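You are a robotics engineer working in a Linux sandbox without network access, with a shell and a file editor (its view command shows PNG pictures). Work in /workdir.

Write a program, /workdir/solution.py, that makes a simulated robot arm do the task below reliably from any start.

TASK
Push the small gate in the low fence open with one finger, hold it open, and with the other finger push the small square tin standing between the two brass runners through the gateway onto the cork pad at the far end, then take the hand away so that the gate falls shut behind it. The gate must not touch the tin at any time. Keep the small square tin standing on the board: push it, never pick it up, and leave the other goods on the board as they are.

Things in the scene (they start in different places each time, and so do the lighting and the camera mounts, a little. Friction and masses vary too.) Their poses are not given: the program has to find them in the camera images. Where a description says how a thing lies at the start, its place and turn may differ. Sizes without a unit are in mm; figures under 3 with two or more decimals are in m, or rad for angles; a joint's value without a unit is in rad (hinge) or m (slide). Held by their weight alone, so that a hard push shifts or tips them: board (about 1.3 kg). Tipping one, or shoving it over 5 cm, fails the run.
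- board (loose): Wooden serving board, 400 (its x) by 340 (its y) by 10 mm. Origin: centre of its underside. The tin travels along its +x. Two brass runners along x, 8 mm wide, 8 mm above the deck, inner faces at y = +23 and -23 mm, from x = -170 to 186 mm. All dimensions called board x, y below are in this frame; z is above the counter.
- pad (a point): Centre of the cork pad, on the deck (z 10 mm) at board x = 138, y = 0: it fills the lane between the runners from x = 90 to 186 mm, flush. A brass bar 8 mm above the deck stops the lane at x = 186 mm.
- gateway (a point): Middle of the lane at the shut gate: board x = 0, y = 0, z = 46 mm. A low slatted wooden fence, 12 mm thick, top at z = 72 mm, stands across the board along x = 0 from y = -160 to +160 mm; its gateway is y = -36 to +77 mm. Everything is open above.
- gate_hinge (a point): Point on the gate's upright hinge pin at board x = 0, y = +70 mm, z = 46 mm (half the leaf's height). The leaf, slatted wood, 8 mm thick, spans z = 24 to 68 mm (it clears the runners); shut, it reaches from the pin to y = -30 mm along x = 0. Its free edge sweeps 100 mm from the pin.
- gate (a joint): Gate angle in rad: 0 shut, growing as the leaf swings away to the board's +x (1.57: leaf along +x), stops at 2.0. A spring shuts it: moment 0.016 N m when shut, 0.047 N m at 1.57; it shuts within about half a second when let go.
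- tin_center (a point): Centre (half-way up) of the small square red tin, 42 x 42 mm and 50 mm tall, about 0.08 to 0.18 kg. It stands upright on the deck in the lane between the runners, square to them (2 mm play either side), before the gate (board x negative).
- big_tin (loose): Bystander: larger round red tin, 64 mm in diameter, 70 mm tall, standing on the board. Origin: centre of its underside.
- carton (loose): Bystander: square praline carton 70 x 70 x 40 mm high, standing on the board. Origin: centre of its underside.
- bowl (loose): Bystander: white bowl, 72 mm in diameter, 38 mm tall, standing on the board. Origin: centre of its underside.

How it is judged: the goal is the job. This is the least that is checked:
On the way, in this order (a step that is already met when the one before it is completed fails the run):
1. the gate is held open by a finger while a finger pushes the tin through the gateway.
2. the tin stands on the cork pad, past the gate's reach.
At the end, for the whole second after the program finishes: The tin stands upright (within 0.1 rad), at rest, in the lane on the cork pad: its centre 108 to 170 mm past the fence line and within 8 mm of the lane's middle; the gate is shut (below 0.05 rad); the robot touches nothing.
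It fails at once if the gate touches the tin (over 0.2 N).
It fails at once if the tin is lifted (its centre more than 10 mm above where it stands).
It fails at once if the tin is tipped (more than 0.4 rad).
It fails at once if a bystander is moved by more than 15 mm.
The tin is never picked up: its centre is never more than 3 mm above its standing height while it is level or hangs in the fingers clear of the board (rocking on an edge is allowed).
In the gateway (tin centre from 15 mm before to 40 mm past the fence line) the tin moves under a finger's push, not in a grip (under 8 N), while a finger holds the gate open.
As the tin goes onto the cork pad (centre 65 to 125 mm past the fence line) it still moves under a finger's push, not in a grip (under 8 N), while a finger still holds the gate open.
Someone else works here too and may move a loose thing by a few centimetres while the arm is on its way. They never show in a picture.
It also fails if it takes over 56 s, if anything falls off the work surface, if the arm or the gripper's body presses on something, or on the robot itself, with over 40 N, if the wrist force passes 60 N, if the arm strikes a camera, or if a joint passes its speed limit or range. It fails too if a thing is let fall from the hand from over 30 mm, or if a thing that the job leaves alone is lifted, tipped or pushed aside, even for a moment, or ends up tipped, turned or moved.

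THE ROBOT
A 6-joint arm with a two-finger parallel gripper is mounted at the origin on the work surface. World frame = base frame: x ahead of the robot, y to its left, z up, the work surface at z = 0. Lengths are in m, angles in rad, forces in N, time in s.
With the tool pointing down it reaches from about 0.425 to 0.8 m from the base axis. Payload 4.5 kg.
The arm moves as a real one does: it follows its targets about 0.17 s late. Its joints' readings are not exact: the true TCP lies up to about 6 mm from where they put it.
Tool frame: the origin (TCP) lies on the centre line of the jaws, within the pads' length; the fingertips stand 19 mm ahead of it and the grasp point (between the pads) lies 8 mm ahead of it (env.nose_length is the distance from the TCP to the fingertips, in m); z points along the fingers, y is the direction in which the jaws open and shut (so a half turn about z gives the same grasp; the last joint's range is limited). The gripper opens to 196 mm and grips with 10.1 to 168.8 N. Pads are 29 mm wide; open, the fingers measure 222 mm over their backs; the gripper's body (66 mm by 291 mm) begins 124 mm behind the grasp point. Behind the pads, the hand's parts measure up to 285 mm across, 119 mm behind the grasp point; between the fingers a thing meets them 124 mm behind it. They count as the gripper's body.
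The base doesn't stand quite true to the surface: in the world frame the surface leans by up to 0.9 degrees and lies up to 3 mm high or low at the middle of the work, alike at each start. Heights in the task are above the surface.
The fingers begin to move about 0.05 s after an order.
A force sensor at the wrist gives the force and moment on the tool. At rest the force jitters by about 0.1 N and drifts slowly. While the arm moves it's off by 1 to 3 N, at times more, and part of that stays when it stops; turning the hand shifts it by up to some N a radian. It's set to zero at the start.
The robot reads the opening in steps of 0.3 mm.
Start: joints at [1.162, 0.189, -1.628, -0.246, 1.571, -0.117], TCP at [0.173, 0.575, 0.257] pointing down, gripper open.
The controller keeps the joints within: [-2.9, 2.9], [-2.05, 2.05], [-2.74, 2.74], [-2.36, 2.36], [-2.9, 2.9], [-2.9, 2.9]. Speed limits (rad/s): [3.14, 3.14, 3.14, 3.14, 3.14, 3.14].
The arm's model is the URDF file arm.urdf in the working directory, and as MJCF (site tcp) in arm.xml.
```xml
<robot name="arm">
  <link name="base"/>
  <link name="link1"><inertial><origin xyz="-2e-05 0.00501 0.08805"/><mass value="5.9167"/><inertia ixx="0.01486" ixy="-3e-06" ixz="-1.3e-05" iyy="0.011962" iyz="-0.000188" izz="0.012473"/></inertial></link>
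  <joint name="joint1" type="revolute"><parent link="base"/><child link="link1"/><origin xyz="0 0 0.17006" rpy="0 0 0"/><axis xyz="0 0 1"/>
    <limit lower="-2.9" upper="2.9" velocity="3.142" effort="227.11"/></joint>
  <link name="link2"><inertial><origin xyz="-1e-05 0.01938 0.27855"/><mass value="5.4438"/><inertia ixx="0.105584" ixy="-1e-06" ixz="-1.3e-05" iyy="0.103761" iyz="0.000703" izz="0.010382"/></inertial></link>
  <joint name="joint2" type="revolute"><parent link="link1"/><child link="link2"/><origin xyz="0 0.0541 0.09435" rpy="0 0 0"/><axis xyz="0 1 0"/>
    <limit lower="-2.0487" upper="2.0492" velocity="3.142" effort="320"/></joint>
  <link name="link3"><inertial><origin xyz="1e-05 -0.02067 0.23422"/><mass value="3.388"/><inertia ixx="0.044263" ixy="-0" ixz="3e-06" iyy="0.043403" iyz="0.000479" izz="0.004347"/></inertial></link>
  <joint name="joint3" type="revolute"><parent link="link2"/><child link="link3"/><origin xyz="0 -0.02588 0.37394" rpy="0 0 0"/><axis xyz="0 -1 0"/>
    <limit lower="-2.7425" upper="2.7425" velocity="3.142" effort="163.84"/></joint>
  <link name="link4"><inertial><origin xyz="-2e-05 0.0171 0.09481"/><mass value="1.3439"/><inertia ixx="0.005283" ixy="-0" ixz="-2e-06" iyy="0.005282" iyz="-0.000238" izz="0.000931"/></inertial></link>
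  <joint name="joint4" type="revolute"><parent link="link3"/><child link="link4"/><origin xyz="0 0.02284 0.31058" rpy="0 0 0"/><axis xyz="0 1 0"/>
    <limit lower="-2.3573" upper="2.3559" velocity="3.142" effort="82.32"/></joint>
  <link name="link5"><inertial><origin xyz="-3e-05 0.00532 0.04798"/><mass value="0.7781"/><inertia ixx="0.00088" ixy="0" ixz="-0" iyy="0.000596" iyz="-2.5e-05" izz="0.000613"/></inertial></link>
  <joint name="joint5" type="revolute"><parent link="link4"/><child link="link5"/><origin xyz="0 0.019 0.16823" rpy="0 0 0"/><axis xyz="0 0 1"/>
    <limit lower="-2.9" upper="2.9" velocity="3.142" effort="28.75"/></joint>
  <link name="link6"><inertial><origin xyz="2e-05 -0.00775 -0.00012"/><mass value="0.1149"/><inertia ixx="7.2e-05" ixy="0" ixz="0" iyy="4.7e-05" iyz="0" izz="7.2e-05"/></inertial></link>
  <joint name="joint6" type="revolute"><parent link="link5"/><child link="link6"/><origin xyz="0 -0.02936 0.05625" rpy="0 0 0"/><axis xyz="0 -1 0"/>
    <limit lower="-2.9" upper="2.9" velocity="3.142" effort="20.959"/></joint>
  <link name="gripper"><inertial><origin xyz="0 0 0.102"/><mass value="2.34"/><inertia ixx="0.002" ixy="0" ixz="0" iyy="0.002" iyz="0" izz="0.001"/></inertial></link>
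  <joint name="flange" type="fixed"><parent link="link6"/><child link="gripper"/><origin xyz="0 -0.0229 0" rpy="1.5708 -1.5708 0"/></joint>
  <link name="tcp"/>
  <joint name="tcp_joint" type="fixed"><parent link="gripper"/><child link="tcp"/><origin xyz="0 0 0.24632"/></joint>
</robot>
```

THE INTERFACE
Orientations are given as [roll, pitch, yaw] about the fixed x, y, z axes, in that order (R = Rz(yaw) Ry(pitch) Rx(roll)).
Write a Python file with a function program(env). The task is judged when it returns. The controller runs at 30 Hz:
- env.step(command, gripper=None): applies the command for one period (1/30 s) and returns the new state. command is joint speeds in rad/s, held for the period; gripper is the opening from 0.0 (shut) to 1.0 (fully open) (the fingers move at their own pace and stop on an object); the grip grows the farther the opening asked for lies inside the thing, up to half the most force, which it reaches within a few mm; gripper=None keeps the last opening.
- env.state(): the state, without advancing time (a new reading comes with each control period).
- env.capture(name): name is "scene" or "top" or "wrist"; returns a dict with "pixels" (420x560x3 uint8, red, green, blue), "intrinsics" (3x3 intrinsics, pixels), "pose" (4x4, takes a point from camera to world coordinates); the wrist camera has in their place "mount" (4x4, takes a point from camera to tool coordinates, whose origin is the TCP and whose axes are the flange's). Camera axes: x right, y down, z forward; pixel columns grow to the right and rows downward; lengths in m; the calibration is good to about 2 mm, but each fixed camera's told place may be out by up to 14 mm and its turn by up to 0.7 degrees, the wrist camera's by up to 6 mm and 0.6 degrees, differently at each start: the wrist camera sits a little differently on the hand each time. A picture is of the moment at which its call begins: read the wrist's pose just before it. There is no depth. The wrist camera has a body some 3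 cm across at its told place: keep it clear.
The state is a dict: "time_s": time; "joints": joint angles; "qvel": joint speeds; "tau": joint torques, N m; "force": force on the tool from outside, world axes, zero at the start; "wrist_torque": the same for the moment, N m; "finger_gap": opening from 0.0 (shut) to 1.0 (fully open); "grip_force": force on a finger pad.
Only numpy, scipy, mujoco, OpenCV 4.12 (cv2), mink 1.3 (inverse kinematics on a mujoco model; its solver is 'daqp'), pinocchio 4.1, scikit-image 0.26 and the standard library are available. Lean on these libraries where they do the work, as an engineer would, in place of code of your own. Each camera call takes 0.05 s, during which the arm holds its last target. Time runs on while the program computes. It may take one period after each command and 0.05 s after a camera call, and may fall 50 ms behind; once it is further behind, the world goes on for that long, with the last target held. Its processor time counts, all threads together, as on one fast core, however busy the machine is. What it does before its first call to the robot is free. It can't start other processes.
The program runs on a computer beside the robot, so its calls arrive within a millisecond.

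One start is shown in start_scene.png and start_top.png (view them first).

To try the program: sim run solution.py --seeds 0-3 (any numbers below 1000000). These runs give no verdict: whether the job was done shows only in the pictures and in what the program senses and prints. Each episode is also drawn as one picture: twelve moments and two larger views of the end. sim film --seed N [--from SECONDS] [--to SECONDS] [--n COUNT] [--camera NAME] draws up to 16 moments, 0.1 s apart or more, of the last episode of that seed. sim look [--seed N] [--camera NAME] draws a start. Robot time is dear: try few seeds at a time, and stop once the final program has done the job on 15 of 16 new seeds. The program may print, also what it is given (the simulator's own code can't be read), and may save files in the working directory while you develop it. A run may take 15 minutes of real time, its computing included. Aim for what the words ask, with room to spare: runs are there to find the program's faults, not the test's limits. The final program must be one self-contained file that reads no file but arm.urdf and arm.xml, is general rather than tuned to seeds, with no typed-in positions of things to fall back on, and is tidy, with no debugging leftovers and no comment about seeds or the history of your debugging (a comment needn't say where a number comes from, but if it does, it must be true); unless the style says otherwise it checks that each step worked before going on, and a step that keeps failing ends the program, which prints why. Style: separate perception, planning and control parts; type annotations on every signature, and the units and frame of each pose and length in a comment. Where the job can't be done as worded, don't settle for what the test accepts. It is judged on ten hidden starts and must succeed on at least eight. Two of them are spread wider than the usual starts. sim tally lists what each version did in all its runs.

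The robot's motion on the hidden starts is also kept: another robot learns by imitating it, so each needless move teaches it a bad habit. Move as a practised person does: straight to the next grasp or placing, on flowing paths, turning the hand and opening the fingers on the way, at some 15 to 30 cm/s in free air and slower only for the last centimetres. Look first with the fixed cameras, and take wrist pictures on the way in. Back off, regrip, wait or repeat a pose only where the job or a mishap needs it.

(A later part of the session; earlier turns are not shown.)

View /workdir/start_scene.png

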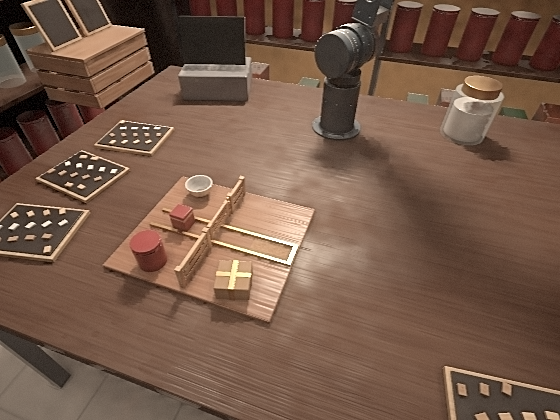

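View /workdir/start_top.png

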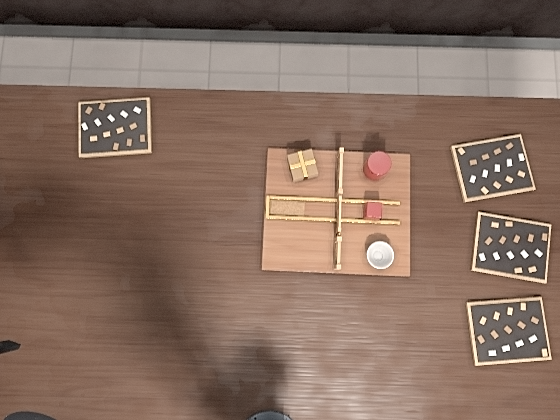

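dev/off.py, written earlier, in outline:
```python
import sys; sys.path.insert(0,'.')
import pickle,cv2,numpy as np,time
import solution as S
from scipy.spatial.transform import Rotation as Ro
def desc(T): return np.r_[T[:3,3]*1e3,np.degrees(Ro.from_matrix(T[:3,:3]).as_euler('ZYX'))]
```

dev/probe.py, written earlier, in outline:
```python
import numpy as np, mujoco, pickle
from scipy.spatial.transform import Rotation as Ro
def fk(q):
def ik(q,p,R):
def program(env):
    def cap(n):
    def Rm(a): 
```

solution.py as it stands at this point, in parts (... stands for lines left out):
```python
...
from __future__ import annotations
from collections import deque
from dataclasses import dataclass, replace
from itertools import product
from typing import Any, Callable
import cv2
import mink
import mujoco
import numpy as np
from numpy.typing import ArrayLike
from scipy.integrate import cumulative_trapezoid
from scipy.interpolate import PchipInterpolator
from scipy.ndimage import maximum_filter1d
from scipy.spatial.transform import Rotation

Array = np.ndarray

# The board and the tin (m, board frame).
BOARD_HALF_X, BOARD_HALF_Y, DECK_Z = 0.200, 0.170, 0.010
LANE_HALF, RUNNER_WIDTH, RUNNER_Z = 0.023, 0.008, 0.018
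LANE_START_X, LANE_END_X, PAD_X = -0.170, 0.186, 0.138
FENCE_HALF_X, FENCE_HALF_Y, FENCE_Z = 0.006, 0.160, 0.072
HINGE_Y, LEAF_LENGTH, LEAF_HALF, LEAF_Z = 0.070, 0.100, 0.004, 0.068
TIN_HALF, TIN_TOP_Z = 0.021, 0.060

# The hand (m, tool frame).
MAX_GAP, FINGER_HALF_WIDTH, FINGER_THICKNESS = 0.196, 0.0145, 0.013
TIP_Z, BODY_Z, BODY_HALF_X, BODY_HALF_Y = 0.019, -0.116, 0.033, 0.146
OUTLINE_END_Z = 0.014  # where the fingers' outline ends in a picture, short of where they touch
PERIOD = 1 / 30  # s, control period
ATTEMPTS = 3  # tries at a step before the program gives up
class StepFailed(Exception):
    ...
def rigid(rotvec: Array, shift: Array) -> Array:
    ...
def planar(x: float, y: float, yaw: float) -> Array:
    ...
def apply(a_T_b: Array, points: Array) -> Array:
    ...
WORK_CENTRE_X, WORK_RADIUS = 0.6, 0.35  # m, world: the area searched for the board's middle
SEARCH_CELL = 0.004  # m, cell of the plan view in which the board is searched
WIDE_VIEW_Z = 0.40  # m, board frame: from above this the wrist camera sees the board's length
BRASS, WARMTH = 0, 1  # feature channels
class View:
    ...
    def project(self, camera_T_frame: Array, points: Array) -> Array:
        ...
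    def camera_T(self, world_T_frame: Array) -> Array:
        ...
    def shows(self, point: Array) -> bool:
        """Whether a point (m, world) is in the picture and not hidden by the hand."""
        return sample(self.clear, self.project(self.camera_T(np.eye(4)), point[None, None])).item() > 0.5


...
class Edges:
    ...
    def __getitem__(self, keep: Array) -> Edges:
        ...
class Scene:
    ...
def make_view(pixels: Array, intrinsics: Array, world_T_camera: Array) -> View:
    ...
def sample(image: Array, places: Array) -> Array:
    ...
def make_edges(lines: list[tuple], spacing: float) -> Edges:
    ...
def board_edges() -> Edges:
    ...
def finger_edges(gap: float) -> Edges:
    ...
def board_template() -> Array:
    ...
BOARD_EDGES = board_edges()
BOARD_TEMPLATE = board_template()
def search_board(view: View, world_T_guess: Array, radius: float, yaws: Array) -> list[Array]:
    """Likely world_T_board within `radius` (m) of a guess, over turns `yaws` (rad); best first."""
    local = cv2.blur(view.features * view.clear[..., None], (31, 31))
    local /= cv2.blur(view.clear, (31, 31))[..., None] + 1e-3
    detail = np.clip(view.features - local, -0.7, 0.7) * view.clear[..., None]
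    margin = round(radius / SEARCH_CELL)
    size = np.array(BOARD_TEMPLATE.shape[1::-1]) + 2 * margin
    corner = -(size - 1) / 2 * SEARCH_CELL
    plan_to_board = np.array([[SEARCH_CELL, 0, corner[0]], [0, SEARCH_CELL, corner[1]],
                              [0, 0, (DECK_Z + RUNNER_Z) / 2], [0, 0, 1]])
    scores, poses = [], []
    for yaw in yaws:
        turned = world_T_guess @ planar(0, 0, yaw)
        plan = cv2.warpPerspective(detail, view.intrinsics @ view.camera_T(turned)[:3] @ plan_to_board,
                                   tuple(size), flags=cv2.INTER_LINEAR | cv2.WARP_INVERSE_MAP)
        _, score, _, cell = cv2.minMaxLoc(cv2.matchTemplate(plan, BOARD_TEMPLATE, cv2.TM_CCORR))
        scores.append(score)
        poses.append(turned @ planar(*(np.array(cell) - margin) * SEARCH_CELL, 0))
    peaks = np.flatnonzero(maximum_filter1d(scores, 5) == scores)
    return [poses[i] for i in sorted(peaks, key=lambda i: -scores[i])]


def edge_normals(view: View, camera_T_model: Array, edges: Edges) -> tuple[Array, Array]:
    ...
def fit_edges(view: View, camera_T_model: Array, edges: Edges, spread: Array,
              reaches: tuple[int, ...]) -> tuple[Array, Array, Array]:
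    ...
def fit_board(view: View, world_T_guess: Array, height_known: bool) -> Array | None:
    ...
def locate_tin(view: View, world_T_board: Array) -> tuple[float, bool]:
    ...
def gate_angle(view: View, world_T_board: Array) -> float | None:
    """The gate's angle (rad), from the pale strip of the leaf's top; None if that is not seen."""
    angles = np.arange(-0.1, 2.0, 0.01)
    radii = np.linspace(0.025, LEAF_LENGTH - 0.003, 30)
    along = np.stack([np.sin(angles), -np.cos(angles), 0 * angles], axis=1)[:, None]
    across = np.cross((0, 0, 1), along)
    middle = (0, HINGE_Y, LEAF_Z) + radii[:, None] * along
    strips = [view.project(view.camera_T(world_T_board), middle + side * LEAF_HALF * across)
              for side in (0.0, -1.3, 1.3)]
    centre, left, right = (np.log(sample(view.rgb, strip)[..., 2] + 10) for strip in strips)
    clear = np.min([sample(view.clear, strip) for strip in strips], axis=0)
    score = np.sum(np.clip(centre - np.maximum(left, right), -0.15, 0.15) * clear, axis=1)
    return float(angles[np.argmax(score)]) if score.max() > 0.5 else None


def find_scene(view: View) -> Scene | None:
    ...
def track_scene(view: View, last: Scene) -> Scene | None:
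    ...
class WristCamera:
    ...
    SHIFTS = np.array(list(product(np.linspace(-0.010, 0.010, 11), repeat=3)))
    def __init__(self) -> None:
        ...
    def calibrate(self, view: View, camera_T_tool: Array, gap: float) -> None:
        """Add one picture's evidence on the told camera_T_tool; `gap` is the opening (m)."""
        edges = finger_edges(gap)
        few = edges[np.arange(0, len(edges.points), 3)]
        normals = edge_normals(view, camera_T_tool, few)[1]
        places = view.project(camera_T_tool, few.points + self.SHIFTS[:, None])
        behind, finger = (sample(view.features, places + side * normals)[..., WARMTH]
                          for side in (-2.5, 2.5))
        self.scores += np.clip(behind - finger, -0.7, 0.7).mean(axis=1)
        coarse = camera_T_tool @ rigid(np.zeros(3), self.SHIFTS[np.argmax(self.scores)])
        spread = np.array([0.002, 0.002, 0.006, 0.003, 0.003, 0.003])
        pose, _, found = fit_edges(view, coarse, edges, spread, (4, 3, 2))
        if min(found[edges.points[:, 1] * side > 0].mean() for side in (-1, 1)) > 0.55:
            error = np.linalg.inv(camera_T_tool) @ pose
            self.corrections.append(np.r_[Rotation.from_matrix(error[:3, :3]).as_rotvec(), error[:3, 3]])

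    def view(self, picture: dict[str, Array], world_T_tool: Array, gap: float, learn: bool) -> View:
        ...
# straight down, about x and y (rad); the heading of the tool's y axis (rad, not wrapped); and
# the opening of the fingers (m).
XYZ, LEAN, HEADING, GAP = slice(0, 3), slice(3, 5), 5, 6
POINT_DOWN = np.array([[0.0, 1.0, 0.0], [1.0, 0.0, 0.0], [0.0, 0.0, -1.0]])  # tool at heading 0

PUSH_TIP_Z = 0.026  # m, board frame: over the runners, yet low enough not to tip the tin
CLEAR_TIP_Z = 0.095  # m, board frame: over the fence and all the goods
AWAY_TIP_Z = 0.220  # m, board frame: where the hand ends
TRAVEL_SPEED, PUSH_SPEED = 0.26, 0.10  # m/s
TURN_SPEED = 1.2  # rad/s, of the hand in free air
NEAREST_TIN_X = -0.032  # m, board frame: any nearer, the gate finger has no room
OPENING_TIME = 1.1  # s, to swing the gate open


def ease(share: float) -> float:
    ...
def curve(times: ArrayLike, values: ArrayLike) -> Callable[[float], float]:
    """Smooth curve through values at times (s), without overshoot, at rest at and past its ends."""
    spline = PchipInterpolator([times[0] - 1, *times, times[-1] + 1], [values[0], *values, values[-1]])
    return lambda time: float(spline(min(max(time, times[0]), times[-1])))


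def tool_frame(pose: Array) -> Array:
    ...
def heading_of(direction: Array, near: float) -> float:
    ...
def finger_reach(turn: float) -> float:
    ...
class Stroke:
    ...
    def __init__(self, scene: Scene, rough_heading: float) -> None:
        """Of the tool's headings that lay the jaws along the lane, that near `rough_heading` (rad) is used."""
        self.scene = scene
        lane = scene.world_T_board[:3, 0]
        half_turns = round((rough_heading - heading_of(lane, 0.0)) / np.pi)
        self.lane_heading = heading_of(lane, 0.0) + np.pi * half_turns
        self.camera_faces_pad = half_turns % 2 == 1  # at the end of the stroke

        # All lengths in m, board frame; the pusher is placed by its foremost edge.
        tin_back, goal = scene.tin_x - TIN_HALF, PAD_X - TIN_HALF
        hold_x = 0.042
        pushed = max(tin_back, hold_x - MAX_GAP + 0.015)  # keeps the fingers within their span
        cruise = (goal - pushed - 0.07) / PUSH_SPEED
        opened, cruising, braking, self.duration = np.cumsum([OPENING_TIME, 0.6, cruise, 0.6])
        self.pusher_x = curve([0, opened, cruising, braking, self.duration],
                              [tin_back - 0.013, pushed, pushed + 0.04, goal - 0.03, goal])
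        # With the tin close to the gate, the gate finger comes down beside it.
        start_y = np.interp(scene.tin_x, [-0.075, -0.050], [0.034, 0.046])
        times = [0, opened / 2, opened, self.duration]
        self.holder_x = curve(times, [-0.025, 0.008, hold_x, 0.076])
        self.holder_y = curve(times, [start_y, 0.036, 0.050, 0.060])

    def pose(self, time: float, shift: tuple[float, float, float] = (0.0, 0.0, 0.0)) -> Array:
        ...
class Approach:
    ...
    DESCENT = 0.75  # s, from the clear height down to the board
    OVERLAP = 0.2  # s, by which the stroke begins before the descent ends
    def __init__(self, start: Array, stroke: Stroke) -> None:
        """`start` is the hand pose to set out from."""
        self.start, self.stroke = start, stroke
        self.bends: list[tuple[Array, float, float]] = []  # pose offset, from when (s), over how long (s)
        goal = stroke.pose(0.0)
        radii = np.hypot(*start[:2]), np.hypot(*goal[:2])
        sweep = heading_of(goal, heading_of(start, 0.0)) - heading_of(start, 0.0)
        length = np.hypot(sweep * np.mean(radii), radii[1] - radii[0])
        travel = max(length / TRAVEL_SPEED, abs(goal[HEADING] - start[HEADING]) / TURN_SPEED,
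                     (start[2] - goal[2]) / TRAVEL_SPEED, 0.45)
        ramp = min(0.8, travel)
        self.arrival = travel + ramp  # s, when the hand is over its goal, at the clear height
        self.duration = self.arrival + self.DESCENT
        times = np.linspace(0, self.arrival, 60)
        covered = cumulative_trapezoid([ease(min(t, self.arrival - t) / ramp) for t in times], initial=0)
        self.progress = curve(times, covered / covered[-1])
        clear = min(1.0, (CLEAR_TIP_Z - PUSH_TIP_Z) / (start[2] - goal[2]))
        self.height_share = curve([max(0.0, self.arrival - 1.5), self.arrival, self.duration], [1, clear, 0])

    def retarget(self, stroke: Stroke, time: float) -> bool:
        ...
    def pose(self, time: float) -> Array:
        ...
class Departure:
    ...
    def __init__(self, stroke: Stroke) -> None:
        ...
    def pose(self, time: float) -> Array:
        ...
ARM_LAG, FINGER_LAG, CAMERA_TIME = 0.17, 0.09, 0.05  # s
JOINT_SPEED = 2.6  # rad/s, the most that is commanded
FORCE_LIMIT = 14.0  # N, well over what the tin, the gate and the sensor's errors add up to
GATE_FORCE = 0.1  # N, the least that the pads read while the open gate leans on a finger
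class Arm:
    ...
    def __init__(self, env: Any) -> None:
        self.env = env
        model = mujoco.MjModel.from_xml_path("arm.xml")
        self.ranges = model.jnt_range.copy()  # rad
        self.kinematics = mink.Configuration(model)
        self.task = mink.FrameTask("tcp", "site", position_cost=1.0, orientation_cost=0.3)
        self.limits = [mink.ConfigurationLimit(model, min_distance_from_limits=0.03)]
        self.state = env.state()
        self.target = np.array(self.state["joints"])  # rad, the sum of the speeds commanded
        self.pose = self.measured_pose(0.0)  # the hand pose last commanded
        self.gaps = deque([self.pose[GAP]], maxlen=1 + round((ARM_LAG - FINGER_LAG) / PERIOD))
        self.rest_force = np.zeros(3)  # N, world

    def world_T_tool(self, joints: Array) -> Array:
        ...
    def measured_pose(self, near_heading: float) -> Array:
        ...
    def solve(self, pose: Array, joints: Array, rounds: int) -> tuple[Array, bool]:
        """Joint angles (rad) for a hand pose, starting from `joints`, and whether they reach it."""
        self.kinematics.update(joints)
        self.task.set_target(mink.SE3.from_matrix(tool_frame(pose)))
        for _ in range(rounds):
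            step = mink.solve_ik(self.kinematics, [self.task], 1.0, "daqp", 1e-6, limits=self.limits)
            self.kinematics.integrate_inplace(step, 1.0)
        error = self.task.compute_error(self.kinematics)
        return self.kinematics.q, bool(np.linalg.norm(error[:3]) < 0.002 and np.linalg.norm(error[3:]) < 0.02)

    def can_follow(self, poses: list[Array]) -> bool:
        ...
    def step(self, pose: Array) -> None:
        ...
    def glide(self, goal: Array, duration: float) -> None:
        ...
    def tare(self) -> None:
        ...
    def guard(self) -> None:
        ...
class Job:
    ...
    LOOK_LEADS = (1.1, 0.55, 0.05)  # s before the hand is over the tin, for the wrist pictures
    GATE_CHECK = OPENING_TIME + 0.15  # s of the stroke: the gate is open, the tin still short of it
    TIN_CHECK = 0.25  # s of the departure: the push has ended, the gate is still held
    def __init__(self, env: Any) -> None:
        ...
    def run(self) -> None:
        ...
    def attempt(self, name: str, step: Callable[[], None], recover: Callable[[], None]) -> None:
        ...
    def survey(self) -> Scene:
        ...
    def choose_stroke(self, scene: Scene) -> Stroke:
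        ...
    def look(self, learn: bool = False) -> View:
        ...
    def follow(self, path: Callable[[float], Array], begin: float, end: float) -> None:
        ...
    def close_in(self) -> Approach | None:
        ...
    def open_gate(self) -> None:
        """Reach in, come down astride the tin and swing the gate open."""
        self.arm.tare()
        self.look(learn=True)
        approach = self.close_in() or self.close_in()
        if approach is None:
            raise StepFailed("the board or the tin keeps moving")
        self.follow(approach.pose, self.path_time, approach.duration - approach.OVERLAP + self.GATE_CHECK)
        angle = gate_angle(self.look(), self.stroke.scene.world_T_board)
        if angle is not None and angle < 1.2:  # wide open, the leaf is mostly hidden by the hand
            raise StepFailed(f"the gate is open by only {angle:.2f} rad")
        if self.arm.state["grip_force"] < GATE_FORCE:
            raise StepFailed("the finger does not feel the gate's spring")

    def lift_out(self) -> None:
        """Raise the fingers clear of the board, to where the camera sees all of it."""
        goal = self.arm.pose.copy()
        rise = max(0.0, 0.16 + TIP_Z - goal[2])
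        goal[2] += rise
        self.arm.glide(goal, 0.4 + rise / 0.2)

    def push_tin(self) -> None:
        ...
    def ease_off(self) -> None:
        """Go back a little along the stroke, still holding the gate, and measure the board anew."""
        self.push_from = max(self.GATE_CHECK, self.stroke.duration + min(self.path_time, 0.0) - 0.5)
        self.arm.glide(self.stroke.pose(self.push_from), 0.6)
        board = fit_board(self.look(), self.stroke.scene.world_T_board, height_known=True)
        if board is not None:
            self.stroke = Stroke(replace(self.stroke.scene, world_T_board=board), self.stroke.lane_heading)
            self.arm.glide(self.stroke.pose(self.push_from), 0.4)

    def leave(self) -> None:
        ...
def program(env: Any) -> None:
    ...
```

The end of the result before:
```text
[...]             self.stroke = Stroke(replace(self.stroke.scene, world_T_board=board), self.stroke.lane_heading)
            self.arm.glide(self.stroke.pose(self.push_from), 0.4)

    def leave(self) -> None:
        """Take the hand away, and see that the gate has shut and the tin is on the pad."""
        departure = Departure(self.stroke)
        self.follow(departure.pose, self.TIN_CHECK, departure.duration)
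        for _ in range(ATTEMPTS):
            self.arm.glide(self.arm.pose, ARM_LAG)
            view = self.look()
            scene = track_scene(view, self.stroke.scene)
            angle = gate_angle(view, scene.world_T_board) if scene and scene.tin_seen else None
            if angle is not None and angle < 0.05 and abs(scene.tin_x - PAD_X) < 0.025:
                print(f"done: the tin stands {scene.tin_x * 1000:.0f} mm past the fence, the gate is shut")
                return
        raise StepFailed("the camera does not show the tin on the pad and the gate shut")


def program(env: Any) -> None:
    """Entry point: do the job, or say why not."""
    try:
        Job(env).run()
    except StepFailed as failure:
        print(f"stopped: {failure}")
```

```bash
cd /workdir; python - <<'E'
s=open('solution.py').read()
def rep(a,b):
    global s
    assert s.count(a)==1,a
    s=s.replace(a,b)
rep("FENCE_HALF_X, FENCE_HALF_Y, FENCE_Z = 0.006, 0.160, 0.072\n","")
rep("        self.ranges = model.jnt_range.copy()  # rad\n","")
rep("[poses[i] for i in sorted(peaks, key=lambda i: -scores[i])]","[poses[i] for i in peaks[np.argsort(np.take(scores, peaks))[::-1]]]")
rep('''    return lambda time: float(spline(min(max(time, times[0]), times[-1])))
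''','''
    def value_at(time: float) -> float:
        return float(spline(min(max(time, times[0]), times[-1])))

    return value_at
''')
rep('''        return self.kinematics.q, bool(np.linalg.norm(error[:3]) < 0.002 and np.linalg.norm(error[3:]) < 0.02)
''','''        reached = np.linalg.norm(error[:3]) < 0.002 and np.linalg.norm(error[3:]) < 0.02  # m, rad
        return self.kinematics.q, bool(reached)
''')
rep('''        """Of the tool's headings that lay the jaws along the lane, that near `rough_heading` (rad) is used."""''','''        """`rough_heading` (rad, world) picks which way round the jaws lie along the lane."""''')
rep('''        self.height_share = curve([max(0.0, self.arrival - 1.5), self.arrival, self.duration], [1, clear, 0])''','''        sinking = max(0.0, self.arrival - 1.5)
        self.height_share = curve([sinking, self.arrival, self.duration], [1, clear, 0])''')
rep('''        self.follow(approach.pose, self.path_time, approach.duration - approach.OVERLAP + self.GATE_CHECK)''','''        stroke_start = approach.duration - approach.OVERLAP
        self.follow(approach.pose, self.path_time, stroke_start + self.GATE_CHECK)''')
rep('''            self.stroke = Stroke(replace(self.stroke.scene, world_T_board=board), self.stroke.lane_heading)''','''            scene = replace(self.stroke.scene, world_T_board=board)
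            self.stroke = Stroke(scene, self.stroke.lane_heading)''')
rep('''        return sample(self.clear, self.project(self.camera_T(np.eye(4)), point[None, None])).item() > 0.5''','''        place = self.project(self.camera_T(np.eye(4)), point[None, None])
        return sample(self.clear, place).item() > 0.5''')
rep('''        """Raise the fingers clear of the board, to where the camera sees all of it."""
        goal = self.arm.pose.copy()
        rise = max(0.0, 0.16 + TIP_Z - goal[2])''','''        """Raise the fingers clear of the board, for a wider view of it."""
        goal = self.arm.pose.copy()
        rise = max(0.0, RETRY_TIP_Z + TIP_Z - goal[2])  # m''')
rep("AWAY_TIP_Z = 0.220","RETRY_TIP_Z = 0.160  # m, world: from where a failed reach is begun again\nAWAY_TIP_Z = 0.220")
open('solution.py','w').write(s)
E
cat > dev/marg.py <<'E'
import sys,glob,types; sys.path.insert(0,'dev')
from off import *
from probe import fk
src=open('solution.py').read().replace("    return float(angles[np.argmax(score)]) if score.max() > 0.5 else None","    return round(float(score[angles<1.2].max()),2),round(float(angles[np.argmax(score)]),2)").replace("        if min(found[edges","        self.q=round(float(min(found[edges.points[:, 1] * side > 0].mean() for side in (-1, 1))),2); self.e=(np.linalg.inv(camera_T_tool) @ pose)[:3,3]*1e3\n        if min(found[edges")
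M=types.ModuleType('M'); sys.modules['M']=M; exec(src,M.__dict__)
for f in sorted(glob.glob('data/r0*')):
    r=pickle.load(open(f,'rb')); W=M.WristCamera(); c=r['pics'][0]; sc=M.find_scene(M.make_view(c['pixels'],c['intrinsics'],c['pose'])); q=[];e=[];g=[]
    for i,c in enumerate(r['pics'][1:]):
        T=fk(c['state']['joints']); v=W.view(c,T,c['state']['finger_gap']*.196,i<4)
        if i<4: q.append(W.q); e.append(W.e)
        if i and T[2,3]>.09: sc=M.track_scene(v,sc)
        if (T[2,3]<.09 and not g) or c is r['pics'][-1]: g.append(M.gate_angle(v,sc.world_T_board))
    print(f[5:9],q,np.abs(e-np.median(e,0)).max(1),g)
E
python dev/marg.py; sed -n 300,475p solution.py
```

```text
r000 [0.76, 0.65, 0.69, 0.45] [0.27 0.14 0.14 0.46] [(0.42, 1.18), (4.2, -0.0)]
r001 [0.73, 0.71, 0.65, 0.62] [0.3  0.47 0.1  0.02] [(0.26, 1.2), (3.78, -0.0)]
r002 [0.67, 0.76, 0.64, 0.65] [0.06 1.23 0.22 0.08] [(0.03, 1.26), (3.96, -0.0)]
r003 [0.76, 0.73, 0.76, 0.65] [0.2  0.24 0.42 0.2 ] [(-0.01, 1.26), (4.04, -0.01)]
r004 [0.71, 0.67, 0.75, 0.45] [0.16 0.58 0.16 1.54] [(-0.29, 1.46), (3.87, -0.01)]
r005 [0.78, 0.75, 0.76, 0.67] [0.1  0.2  0.1  0.23] [(0.2, 1.29), (3.93, -0.01)]
r006 [0.75, 0.67, 0.65, 0.62] [0.07 0.07 0.21 0.2 ] [(0.12, 1.18), (4.0, -0.01)]
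r007 [0.67, 0.65, 0.73, 0.58] [0.4  0.09 0.09 0.51] [(0.47, 1.17), (4.04, -0.01)]
r008 [0.69, 0.6, 0.69, 0.6] [0.38 0.11 0.11 1.22] [(0.09, 1.2), (3.88, 0.01)]
r009 [0.69, 0.67, 0.65, 0.67] [0.28 0.49 0.12 0.4 ] [(-0.03, 1.4), (4.07, -0.02)]
r010 [0.71, 0.45, 0.65, 0.45] [0.58 0.49 0.49 1.19] [(0.08, 1.19), (3.78, -0.0)]
r011 [0.67, 0.67, 0.65, 0.64] [0.15 0.15 0.18 0.13] [(-0.08, 1.4), (3.71, -0.01)]
r012 [0.65, 0.45, 0.64, 0.65] [0.29 0.93 0.15 0.15] [(-0.18, 1.26), (3.69, 0.01)]
r013 [0.69, 0.67, 0.65, 0.62] [0.14 0.23 0.11 0.26] [(0.08, 1.22), (4.2, -0.01)]
r014 [0.76, 0.67, 0.71, 0.73] [0.4  0.29 0.54 0.29] [(0.02, 1.34), (3.66, 0.02)]
r015 [0.69, 0.45, 0.69, 0.64] [0.3  0.92 0.5  0.25] [(0.02, 1.56), (4.24, -0.01)]
r016 [0.71, 0.67, 0.56, 0.62] [0.34 0.2  0.2  0.27] [(0.01, 1.56), (4.5, -0.0)]
r017 [0.71, 0.67, 0.67, 0.58] [0.37 0.13 0.17 0.92] [(-0.21, 1.48), (3.67, -0.01)]
r018 [0.69, 0.67, 0.67, 0.53] [0.07 0.05 0.32 0.35] [(0.05, 1.56), (3.73, -0.03)]
    row, column = np.nonzero(lane * view.clear > 0)
    if len(row) == 0:
        return 0.0, False
    red, green, blue = view.rgb[row, column].T
    redness = (red - 2 * green + blue) / (red + green + blue + 30)
    vote = np.clip((redness - np.median(redness) - 0.06) / 0.03, -1, 1)

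    eye = board_T_camera[:3, 3]
    to_ray = board_T_camera[:3, :3] @ np.linalg.inv(view.intrinsics)
    rays = to_ray @ np.array([column, row, np.ones_like(row)])
    near, far = ((bound - eye)[1:, None] / rays[1:] for bound in (low, high))
    enter, leave = np.minimum(near, far).max(axis=0), np.maximum(near, far).min(axis=0)
    crossing = eye[0] + rays[0] * np.array([enter, leave])
    places = np.arange(LANE_START_X, LANE_END_X - TIN_HALF, 0.0005)
    first = np.searchsorted(places, crossing.min(axis=0) - TIN_HALF)
    last = np.searchsorted(places, crossing.max(axis=0) + TIN_HALF)
    vote, bins = vote * (enter < leave), len(places) + 1
    score = np.cumsum(np.bincount(first, vote, bins) - np.bincount(last, vote, bins))[:-1]
    top_area = (2 * TIN_HALF * view.intrinsics[0, 0] / (eye[2] - TIN_TOP_Z)) ** 2
    return float(places[np.argmax(score)]), bool(score.max() > 0.35 * top_area)


def gate_angle(view: View, world_T_board: Array) -> float | None:
    """The gate's angle (rad), from the pale strip of the leaf's top; None if that is not seen."""
    angles = np.arange(-0.1, 2.0, 0.01)
    radii = np.linspace(0.025, LEAF_LENGTH - 0.003, 30)
    along = np.stack([np.sin(angles), -np.cos(angles), 0 * angles], axis=1)[:, None]
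    across = np.cross((0, 0, 1), along)
    middle = (0, HINGE_Y, LEAF_Z) + radii[:, None] * along
    strips = [view.project(view.camera_T(world_T_board), middle + side * LEAF_HALF * across)
              for side in (0.0, -1.3, 1.3)]
    centre, left, right = (np.log(sample(view.rgb, strip)[..., 2] + 10) for strip in strips)
    clear = np.min([sample(view.clear, strip) for strip in strips], axis=0)
    score = np.sum(np.clip(centre - np.maximum(left, right), -0.15, 0.15) * clear, axis=1)
    return float(angles[np.argmax(score)]) if score.max() > 0.5 else None


def find_scene(view: View) -> Scene | None:
    """Board and tin from a fixed camera's picture, with no guess to start from."""
    area = planar(WORK_CENTRE_X, 0, 0)
    for guess in search_board(view, area, WORK_RADIUS, np.radians(range(0, 180, 4)))[:5]:
        guess = search_board(view, guess, 0.02, np.radians(range(-4, 5)))[0]
        if locate_tin(view, guess)[0] > 0:  # the tin starts on the board's -x side
            guess = guess @ planar(0, 0, np.pi)
        board = fit_board(view, guess, height_known=False)
        if board is None:
            continue
        tin_x, seen = locate_tin(view, board)
        if seen:  # from so far off the height is poorly seen: the board is set on the surface
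            return Scene(planar(*board[:2, 3], np.arctan2(board[1, 0], board[0, 0])), tin_x)
    return None


def track_scene(view: View, last: Scene) -> Scene | None:
    """Board and tin from a wrist picture; either may have been moved by some centimetres."""
    guess = search_board(view, last.world_T_board, 0.08, np.radians(range(-15, 16, 3)))[0]
    board = fit_board(view, guess, last.height_known)
    if board is None:
        return None
    tin_x, seen = locate_tin(view, board)
    return Scene(board, tin_x if seen else last.tin_x, seen, height_known=True)


class WristCamera:
    """The wrist camera's true place on the hand, measured from the fingers in its pictures."""

    # Trial errors of the told mount (m, tool frame).
    SHIFTS = np.array(list(product(np.linspace(-0.010, 0.010, 11), repeat=3)))

    def __init__(self) -> None:
        self.scores = np.zeros(len(self.SHIFTS))
        self.corrections: list[Array] = []  # rotation vector (rad) and shift (m), tool frame

    def calibrate(self, view: View, camera_T_tool: Array, gap: float) -> None:
        """Add one picture's evidence on the told camera_T_tool; `gap` is the opening (m)."""
        edges = finger_edges(gap)
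        few = edges[np.arange(0, len(edges.points), 3)]
        normals = edge_normals(view, camera_T_tool, few)[1]
        places = view.project(camera_T_tool, few.points + self.SHIFTS[:, None])
        behind, finger = (sample(view.features, places + side * normals)[..., WARMTH]
                          for side in (-2.5, 2.5))
        self.scores += np.clip(behind - finger, -0.7, 0.7).mean(axis=1)
        coarse = camera_T_tool @ rigid(np.zeros(3), self.SHIFTS[np.argmax(self.scores)])
        spread = np.array([0.002, 0.002, 0.006, 0.003, 0.003, 0.003])
        pose, _, found = fit_edges(view, coarse, edges, spread, (4, 3, 2))
        if min(found[edges.points[:, 1] * side > 0].mean() for side in (-1, 1)) > 0.55:
            error = np.linalg.inv(camera_T_tool) @ pose
            self.corrections.append(np.r_[Rotation.from_matrix(error[:3, :3]).as_rotvec(), error[:3, 3]])

    def view(self, picture: dict[str, Array], world_T_tool: Array, gap: float, learn: bool) -> View:
        """The view in a wrist picture, with the hand masked out; `gap` is the opening (m)."""
        view = make_view(picture["pixels"], picture["intrinsics"], np.eye(4))
        camera_T_tool = np.linalg.inv(picture["mount"])
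        if learn:
            self.calibrate(view, camera_T_tool, gap)
        if self.corrections:
            correction = np.median(self.corrections, axis=0)
            camera_T_tool = camera_T_tool @ rigid(correction[:3], correction[3:])
        pad = 0.003
        width, body = FINGER_HALF_WIDTH + pad, BODY_HALF_X
        boxes = [((-body, body), (-BODY_HALF_Y, BODY_HALF_Y), (BODY_Z - 0.06, BODY_Z))]
        boxes += [((-width, width), (s * (gap / 2 - pad), s * (gap / 2 + FINGER_THICKNESS + pad)),
                   (BODY_Z, TIP_Z)) for s in (-1, 1)]
        for box in boxes:
            corners = view.project(camera_T_tool, np.array(list(product(*box))))
            cv2.fillConvexPoly(view.clear, cv2.convexHull(corners.astype(np.int32)), 0)
        return replace(view, world_T_camera=world_T_tool @ np.linalg.inv(camera_T_tool))


# ------------------------------------------------------------------------------------------------
# Planning
# ------------------------------------------------------------------------------------------------
# A hand pose is an array of 7, in the world frame: the TCP (m); the lean of the tool's axis from
# straight down, about x and y (rad); the heading of the tool's y axis (rad, not wrapped); and
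# the opening of the fingers (m).
XYZ, LEAN, HEADING, GAP = slice(0, 3), slice(3, 5), 5, 6
POINT_DOWN = np.array([[0.0, 1.0, 0.0], [1.0, 0.0, 0.0], [0.0, 0.0, -1.0]])  # tool at heading 0

PUSH_TIP_Z = 0.026  # m, board frame: over the runners, yet low enough not to tip the tin
CLEAR_TIP_Z = 0.095  # m, board frame: over the fence and all the goods
RETRY_TIP_Z = 0.160  # m, world: from where a failed reach is begun again
AWAY_TIP_Z = 0.220  # m, board frame: where the hand ends
TRAVEL_SPEED, PUSH_SPEED = 0.26, 0.10  # m/s
TURN_SPEED = 1.2  # rad/s, of the hand in free air
NEAREST_TIN_X = -0.032  # m, board frame: any nearer, the gate finger has no room
OPENING_TIME = 1.1  # s, to swing the gate open


def ease(share: float) -> float:
    """Smooth rise from 0 to 1 as `share` goes from 0 to 1."""
    share = min(max(share, 0.0), 1.0)
    return share * share * (3 - 2 * share)


def curve(times: ArrayLike, values: ArrayLike) -> Callable[[float], float]:
    """Smooth curve through values at times (s), without overshoot, at rest at and past its ends."""
    spline = PchipInterpolator([times[0] - 1, *times, times[-1] + 1], [values[0], *values, values[-1]])

    def value_at(time: float) -> float:
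        return float(spline(min(max(time, times[0]), times[-1])))

    return value_at


def tool_frame(pose: Array) -> Array:
    """world_T_tool of a hand pose."""
    frame = rigid(np.r_[pose[LEAN], 0], pose[XYZ]) @ planar(0, 0, pose[HEADING])
    frame[:3, :3] = frame[:3, :3] @ POINT_DOWN
    return frame


def heading_of(direction: Array, near: float) -> float:
    """Heading (rad) of a world direction, within half a turn of `near`."""
    return near + (np.arctan2(direction[1], direction[0]) - near + np.pi) % (2 * np.pi) - np.pi


def finger_reach(turn: float) -> float:
    """How far (m) a finger reaches from its middle along the lane, the jaws at `turn` (rad) to it."""
    return FINGER_HALF_WIDTH * abs(np.sin(turn)) + FINGER_THICKNESS / 2 * abs(np.cos(turn))


class Stroke:
    """The fingers' way over the board, from astride the tin until the tin is on the pad.

    The gate finger passes the gateway well out from the hinge, swings the leaf square to the
    fence and creeps along it, clear of the lane. The pusher keeps to the middle of the lane.
    """

    def __init__(self, scene: Scene, rough_heading: float) -> None:
        """`rough_heading` (rad, world) picks which way round the jaws lie along the lane."""
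        self.scene = scene
        lane = scene.world_T_board[:3, 0]
        half_turns = round((rough_heading - heading_of(lane, 0.0)) / np.pi)
        self.lane_heading = heading_of(lane, 0.0) + np.pi * half_turns
        self.camera_faces_pad = half_turns % 2 == 1  # at the end of the stroke
```

```bash
cd /workdir; sed -i 's/if score.max() > 0.5 else None/if score.max() > 1.8 else None/; s/for side in (-1, 1)) > 0.55:/for side in (-1, 1)) > 0.4:/; s/        pad = 0.003$/        pad = 0.003  # m, margin round the fingers/' solution.py; python -m pyflakes solution.py 2>&1 | head; sim run solution.py --seeds 200-207
```

```text
seed 200: ran (11.33 s, 0.23 s of it while the program computed)
  peaks (forces smoothed over 0.04 s; joint_speed as a share of its limit): {'wrist_N': 2.17, 'joint_speed': 0.39}
  printed:
    done: the tin stands 139 mm past the fence, the gate is shut
seed 201: ran (11.6 s, 0.23 s of it while the program computed)
  peaks (forces smoothed over 0.04 s; joint_speed as a share of its limit): {'wrist_N': 2.29, 'joint_speed': 0.38}
  printed:
    done: the tin stands 136 mm past the fence, the gate is shut
seed 202: ran (12.27 s, 0.23 s of it while the program computed)
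  peaks (forces smoothed over 0.04 s; joint_speed as a share of its limit): {'wrist_N': 2.27, 'joint_speed': 0.38}
  printed:
    done: the tin stands 137 mm past the fence, the gate is shut
seed 203: ran (11.84 s, 0.24 s of it while the program computed)
  peaks (forces smoothed over 0.04 s; joint_speed as a share of its limit): {'wrist_N': 2.6, 'joint_speed': 0.38}
  printed:
    done: the tin stands 139 mm past the fence, the gate is shut
seed 204: ran (11.95 s, 0.32 s of it while the program computed)
  peaks (forces smoothed over 0.04 s; joint_speed as a share of its limit): {'wrist_N': 2.21, 'joint_speed': 0.38}
  printed:
    done: the tin stands 139 mm past the fence, the gate is shut
seed 205: ran (12.22 s, 0.22 s of it while the program computed)
  peaks (forces smoothed over 0.04 s; joint_speed as a share of its limit): {'wrist_N': 2.28, 'joint_speed': 0.38}
  printed:
    done: the tin stands 138 mm past the fence, the gate is shut
seed 206: ran (11.78 s, 0.25 s of it while the program computed)
  peaks (forces smoothed over 0.04 s; joint_speed as a share of its limit): {'wrist_N': 2.44, 'joint_speed': 0.39}
  printed:
    done: the tin stands 138 mm past the fence, the gate is shut
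seed 207: ran (11.63 s, 0.23 s of it while the program computed)
  peaks (forces smoothed over 0.04 s; joint_speed as a share of its limit): {'wrist_N': 2.18, 'joint_speed': 0.39}
  printed:
    done: the tin stands 138 mm past the fence, the gate is shut
seed 200 drawn, picture: /workdir/pics/film_31_200.png
seed 201 drawn, picture: /workdir/pics/film_31_201.png
seed 202 drawn, picture: /workdir/pics/film_31_202.png
seed 203 drawn, picture: /workdir/pics/film_31_203.png
seed 204 drawn, picture: /workdir/pics/film_31_204.png
seed 205 drawn, picture: /workdir/pics/film_31_205.png
seed 206 drawn, picture: /workdir/pics/film_31_206.png
seed 207 drawn, picture: /workdir/pics/film_31_207.png
8 run
```

```bash
cd /workdir; sim run solution.py --seeds 208-215 | grep -v "printed:\|drawn"; python -c "
import cv2,glob,numpy as np
im=[]
for s in range(200,216):
    a=cv2.imread(glob.glob(f'pics/film_*_{s}.png')[0]); im.append(np.hstack([a[40:200,40:260],a[490:650,940:1160],cv2.resize(a[675:1000,60:600],(220,160),interpolation=cv2.INTER_AREA)]))
cv2.imwrite('m.png',cv2.resize(np.vstack([np.hstack(im[i:i+2]) for i in range(0,16,2)]),None,fx=1.45,fy=1.45,interpolation=cv2.INTER_CUBIC))"; sim tally
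```

View /workdir/m.png

```text
seed 208: ran (11.41 s, 0.17 s of it while the program computed)
  peaks (forces smoothed over 0.04 s; joint_speed as a share of its limit): {'wrist_N': 2.44, 'joint_speed': 0.4}
    done: the tin stands 138 mm past the fence, the gate is shut
seed 209: ran (11.62 s, 0.16 s of it while the program computed)
  peaks (forces smoothed over 0.04 s; joint_speed as a share of its limit): {'wrist_N': 2.16, 'joint_speed': 0.38}
    done: the tin stands 139 mm past the fence, the gate is shut
seed 210: ran (11.76 s, 0.23 s of it while the program computed)
  peaks (forces smoothed over 0.04 s; joint_speed as a share of its limit): {'wrist_N': 2.33, 'joint_speed': 0.37}
    done: the tin stands 138 mm past the fence, the gate is shut
seed 211: ran (12.42 s, 0.25 s of it while the program computed)
  peaks (forces smoothed over 0.04 s; joint_speed as a share of its limit): {'wrist_N': 2.23, 'joint_speed': 0.38}
    done: the tin stands 137 mm past the fence, the gate is shut
seed 212: ran (12.6 s, 0.23 s of it while the program computed)
  peaks (forces smoothed over 0.04 s; joint_speed as a share of its limit): {'wrist_N': 2.32, 'joint_speed': 0.38}
    done: the tin stands 137 mm past the fence, the gate is shut
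seed 213: ran (11.32 s, 0.29 s of it while the program computed)
  peaks (forces smoothed over 0.04 s; joint_speed as a share of its limit): {'wrist_N': 2.35, 'joint_speed': 0.38}
    done: the tin stands 138 mm past the fence, the gate is shut
seed 214: ran (12.2 s, 0.27 s of it while the program computed)
  peaks (forces smoothed over 0.04 s; joint_speed as a share of its limit): {'wrist_N': 2.4, 'joint_speed': 0.38}
    done: the tin stands 137 mm past the fence, the gate is shut
seed 215: ran (12.72 s, 0.25 s of it while the program computed)
  peaks (forces smoothed over 0.04 s; joint_speed as a share of its limit): {'wrist_N': 2.3, 'joint_speed': 0.39}
    done: the tin stands 139 mm past the fence, the gate is shut
8 run
version 1, dev/probe.py: 1 runs, on seeds 0; peak wrist force 3 N, highest fall 0 mm, largest shift of a thing to be left alone 0 mm
version 2, dev/logged.py: 1 runs, on seeds 0; peak wrist force 2 N, highest fall 0 mm, largest shift of a thing to be left alone 0 mm
version 3, dev/logged.py: 6 runs, on seeds 1-6; peak wrist force 2 N, highest fall 0 mm, largest shift of a thing to be left alone 0 mm
version 4, dev/touch.py: 2 runs, on seeds 3-4; peak wrist force 21 N, highest fall 0 mm, largest shift of a thing to be left alone 0 mm
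version 5, dev/touch.py: 1 runs, on seeds 7; peak wrist force 11 N, highest fall 0 mm, largest shift of a thing to be left alone 0 mm
version 6, dev/logged.py: 8 runs, on seeds 8-15; peak wrist force 2 N, highest fall 0 mm, largest shift of a thing to be left alone 0 mm
version 7, dev/flip.py: 2 runs, on seeds 8-9; peak wrist force 2 N, highest fall 0 mm, largest shift of a thing to be left alone 0 mm
version 8, dev/fault.py: 1 runs, on seeds 2; peak wrist force 5 N, highest fall 0 mm, largest shift of a thing to be left alone 0 mm
version 9, dev/flip.py: 1 runs, on seeds 1; peak wrist force 2 N, highest fall 0 mm, largest shift of a thing to be left alone 0 mm
version 10, solution.py as it stands: 16 runs, on seeds 200-215; peak wrist force 3 N, highest fall 0 mm, largest shift of a thing to be left alone 0 mm
```

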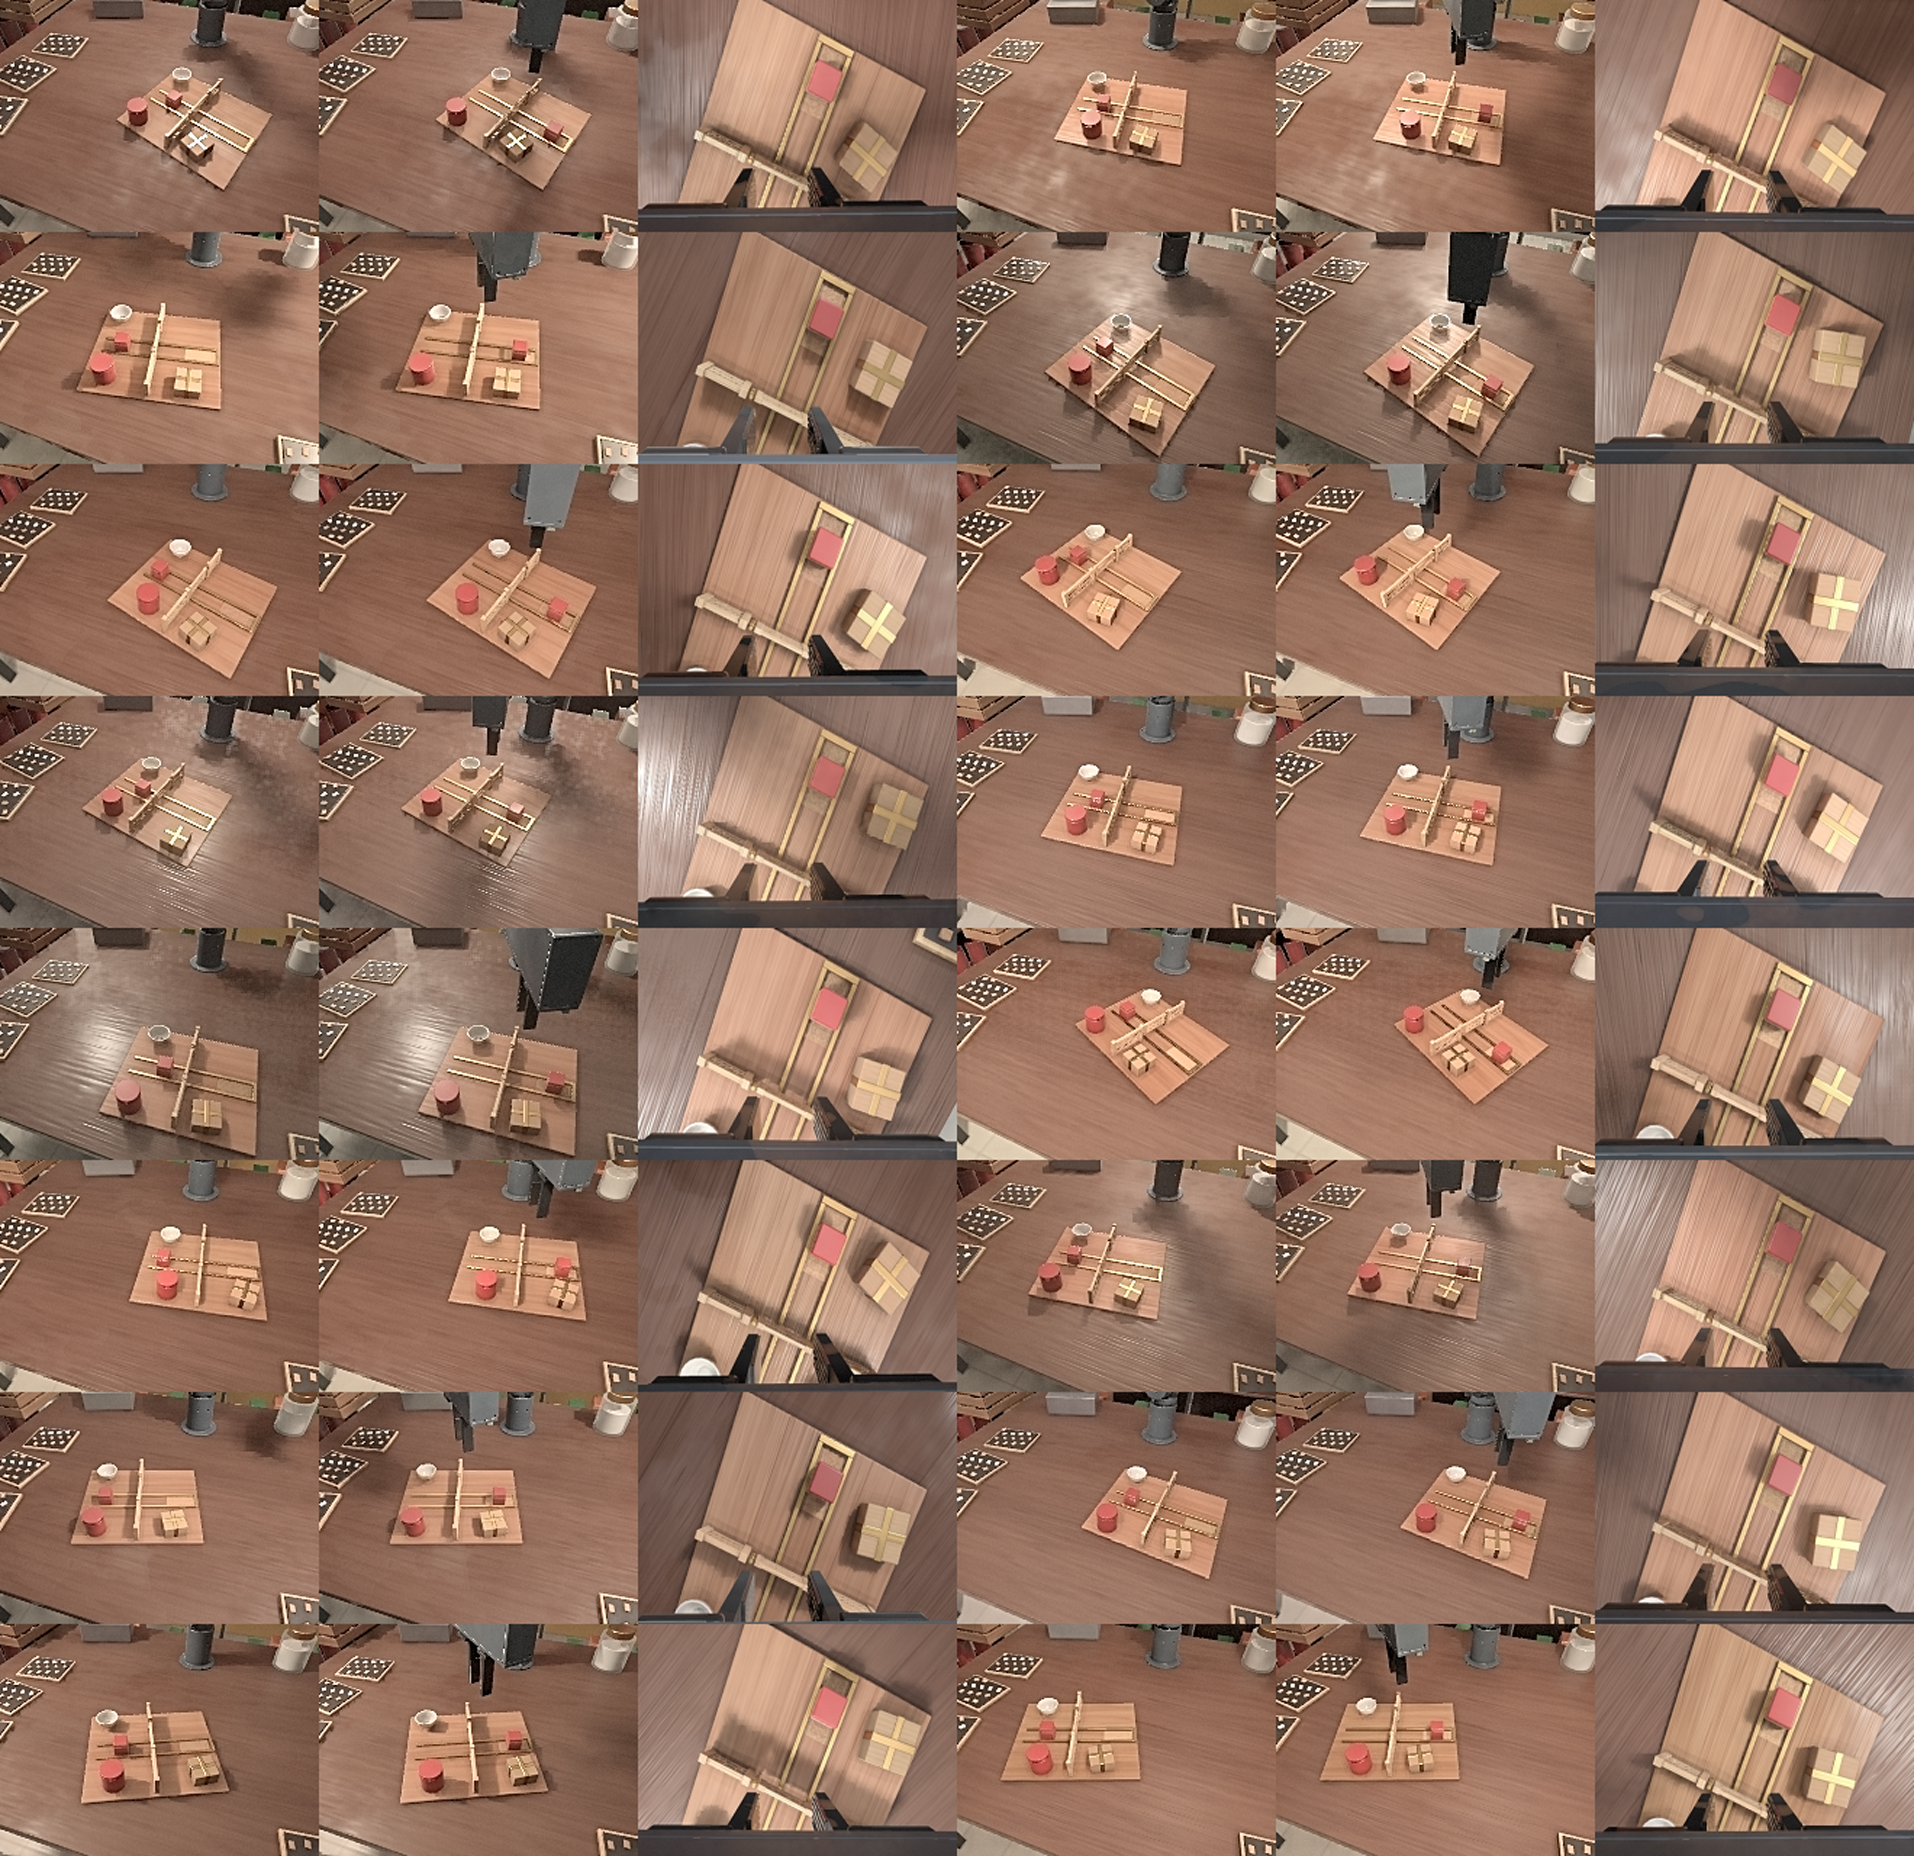

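```bash
cd /workdir; sim film --seed 208 --from 4.6 --to 9.4 --n 16 --camera wrist; grep -n -i "seed\|lambda\|debug" solution.py
```

```text
picture: /workdir/pics/part_2_208.png
```

View /workdir/pics/part_2_208.png

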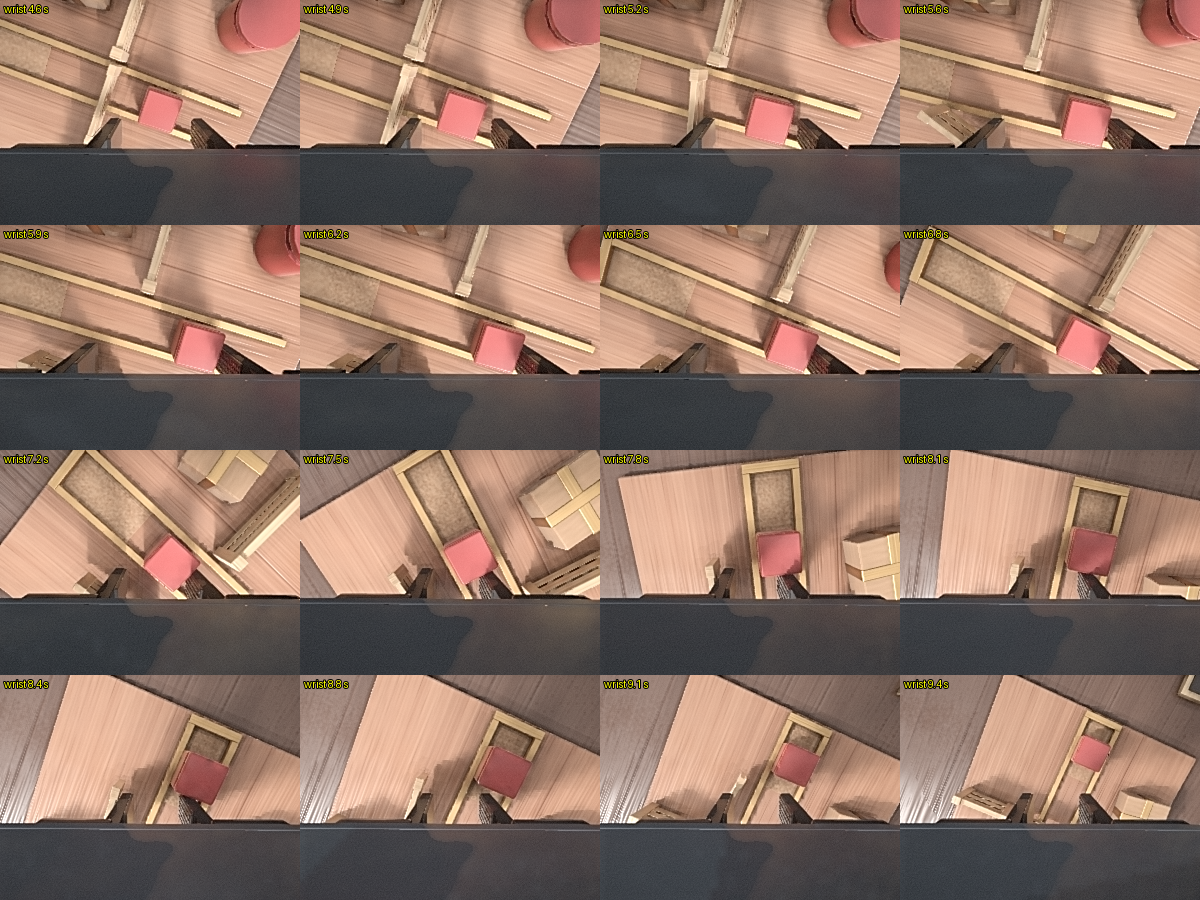

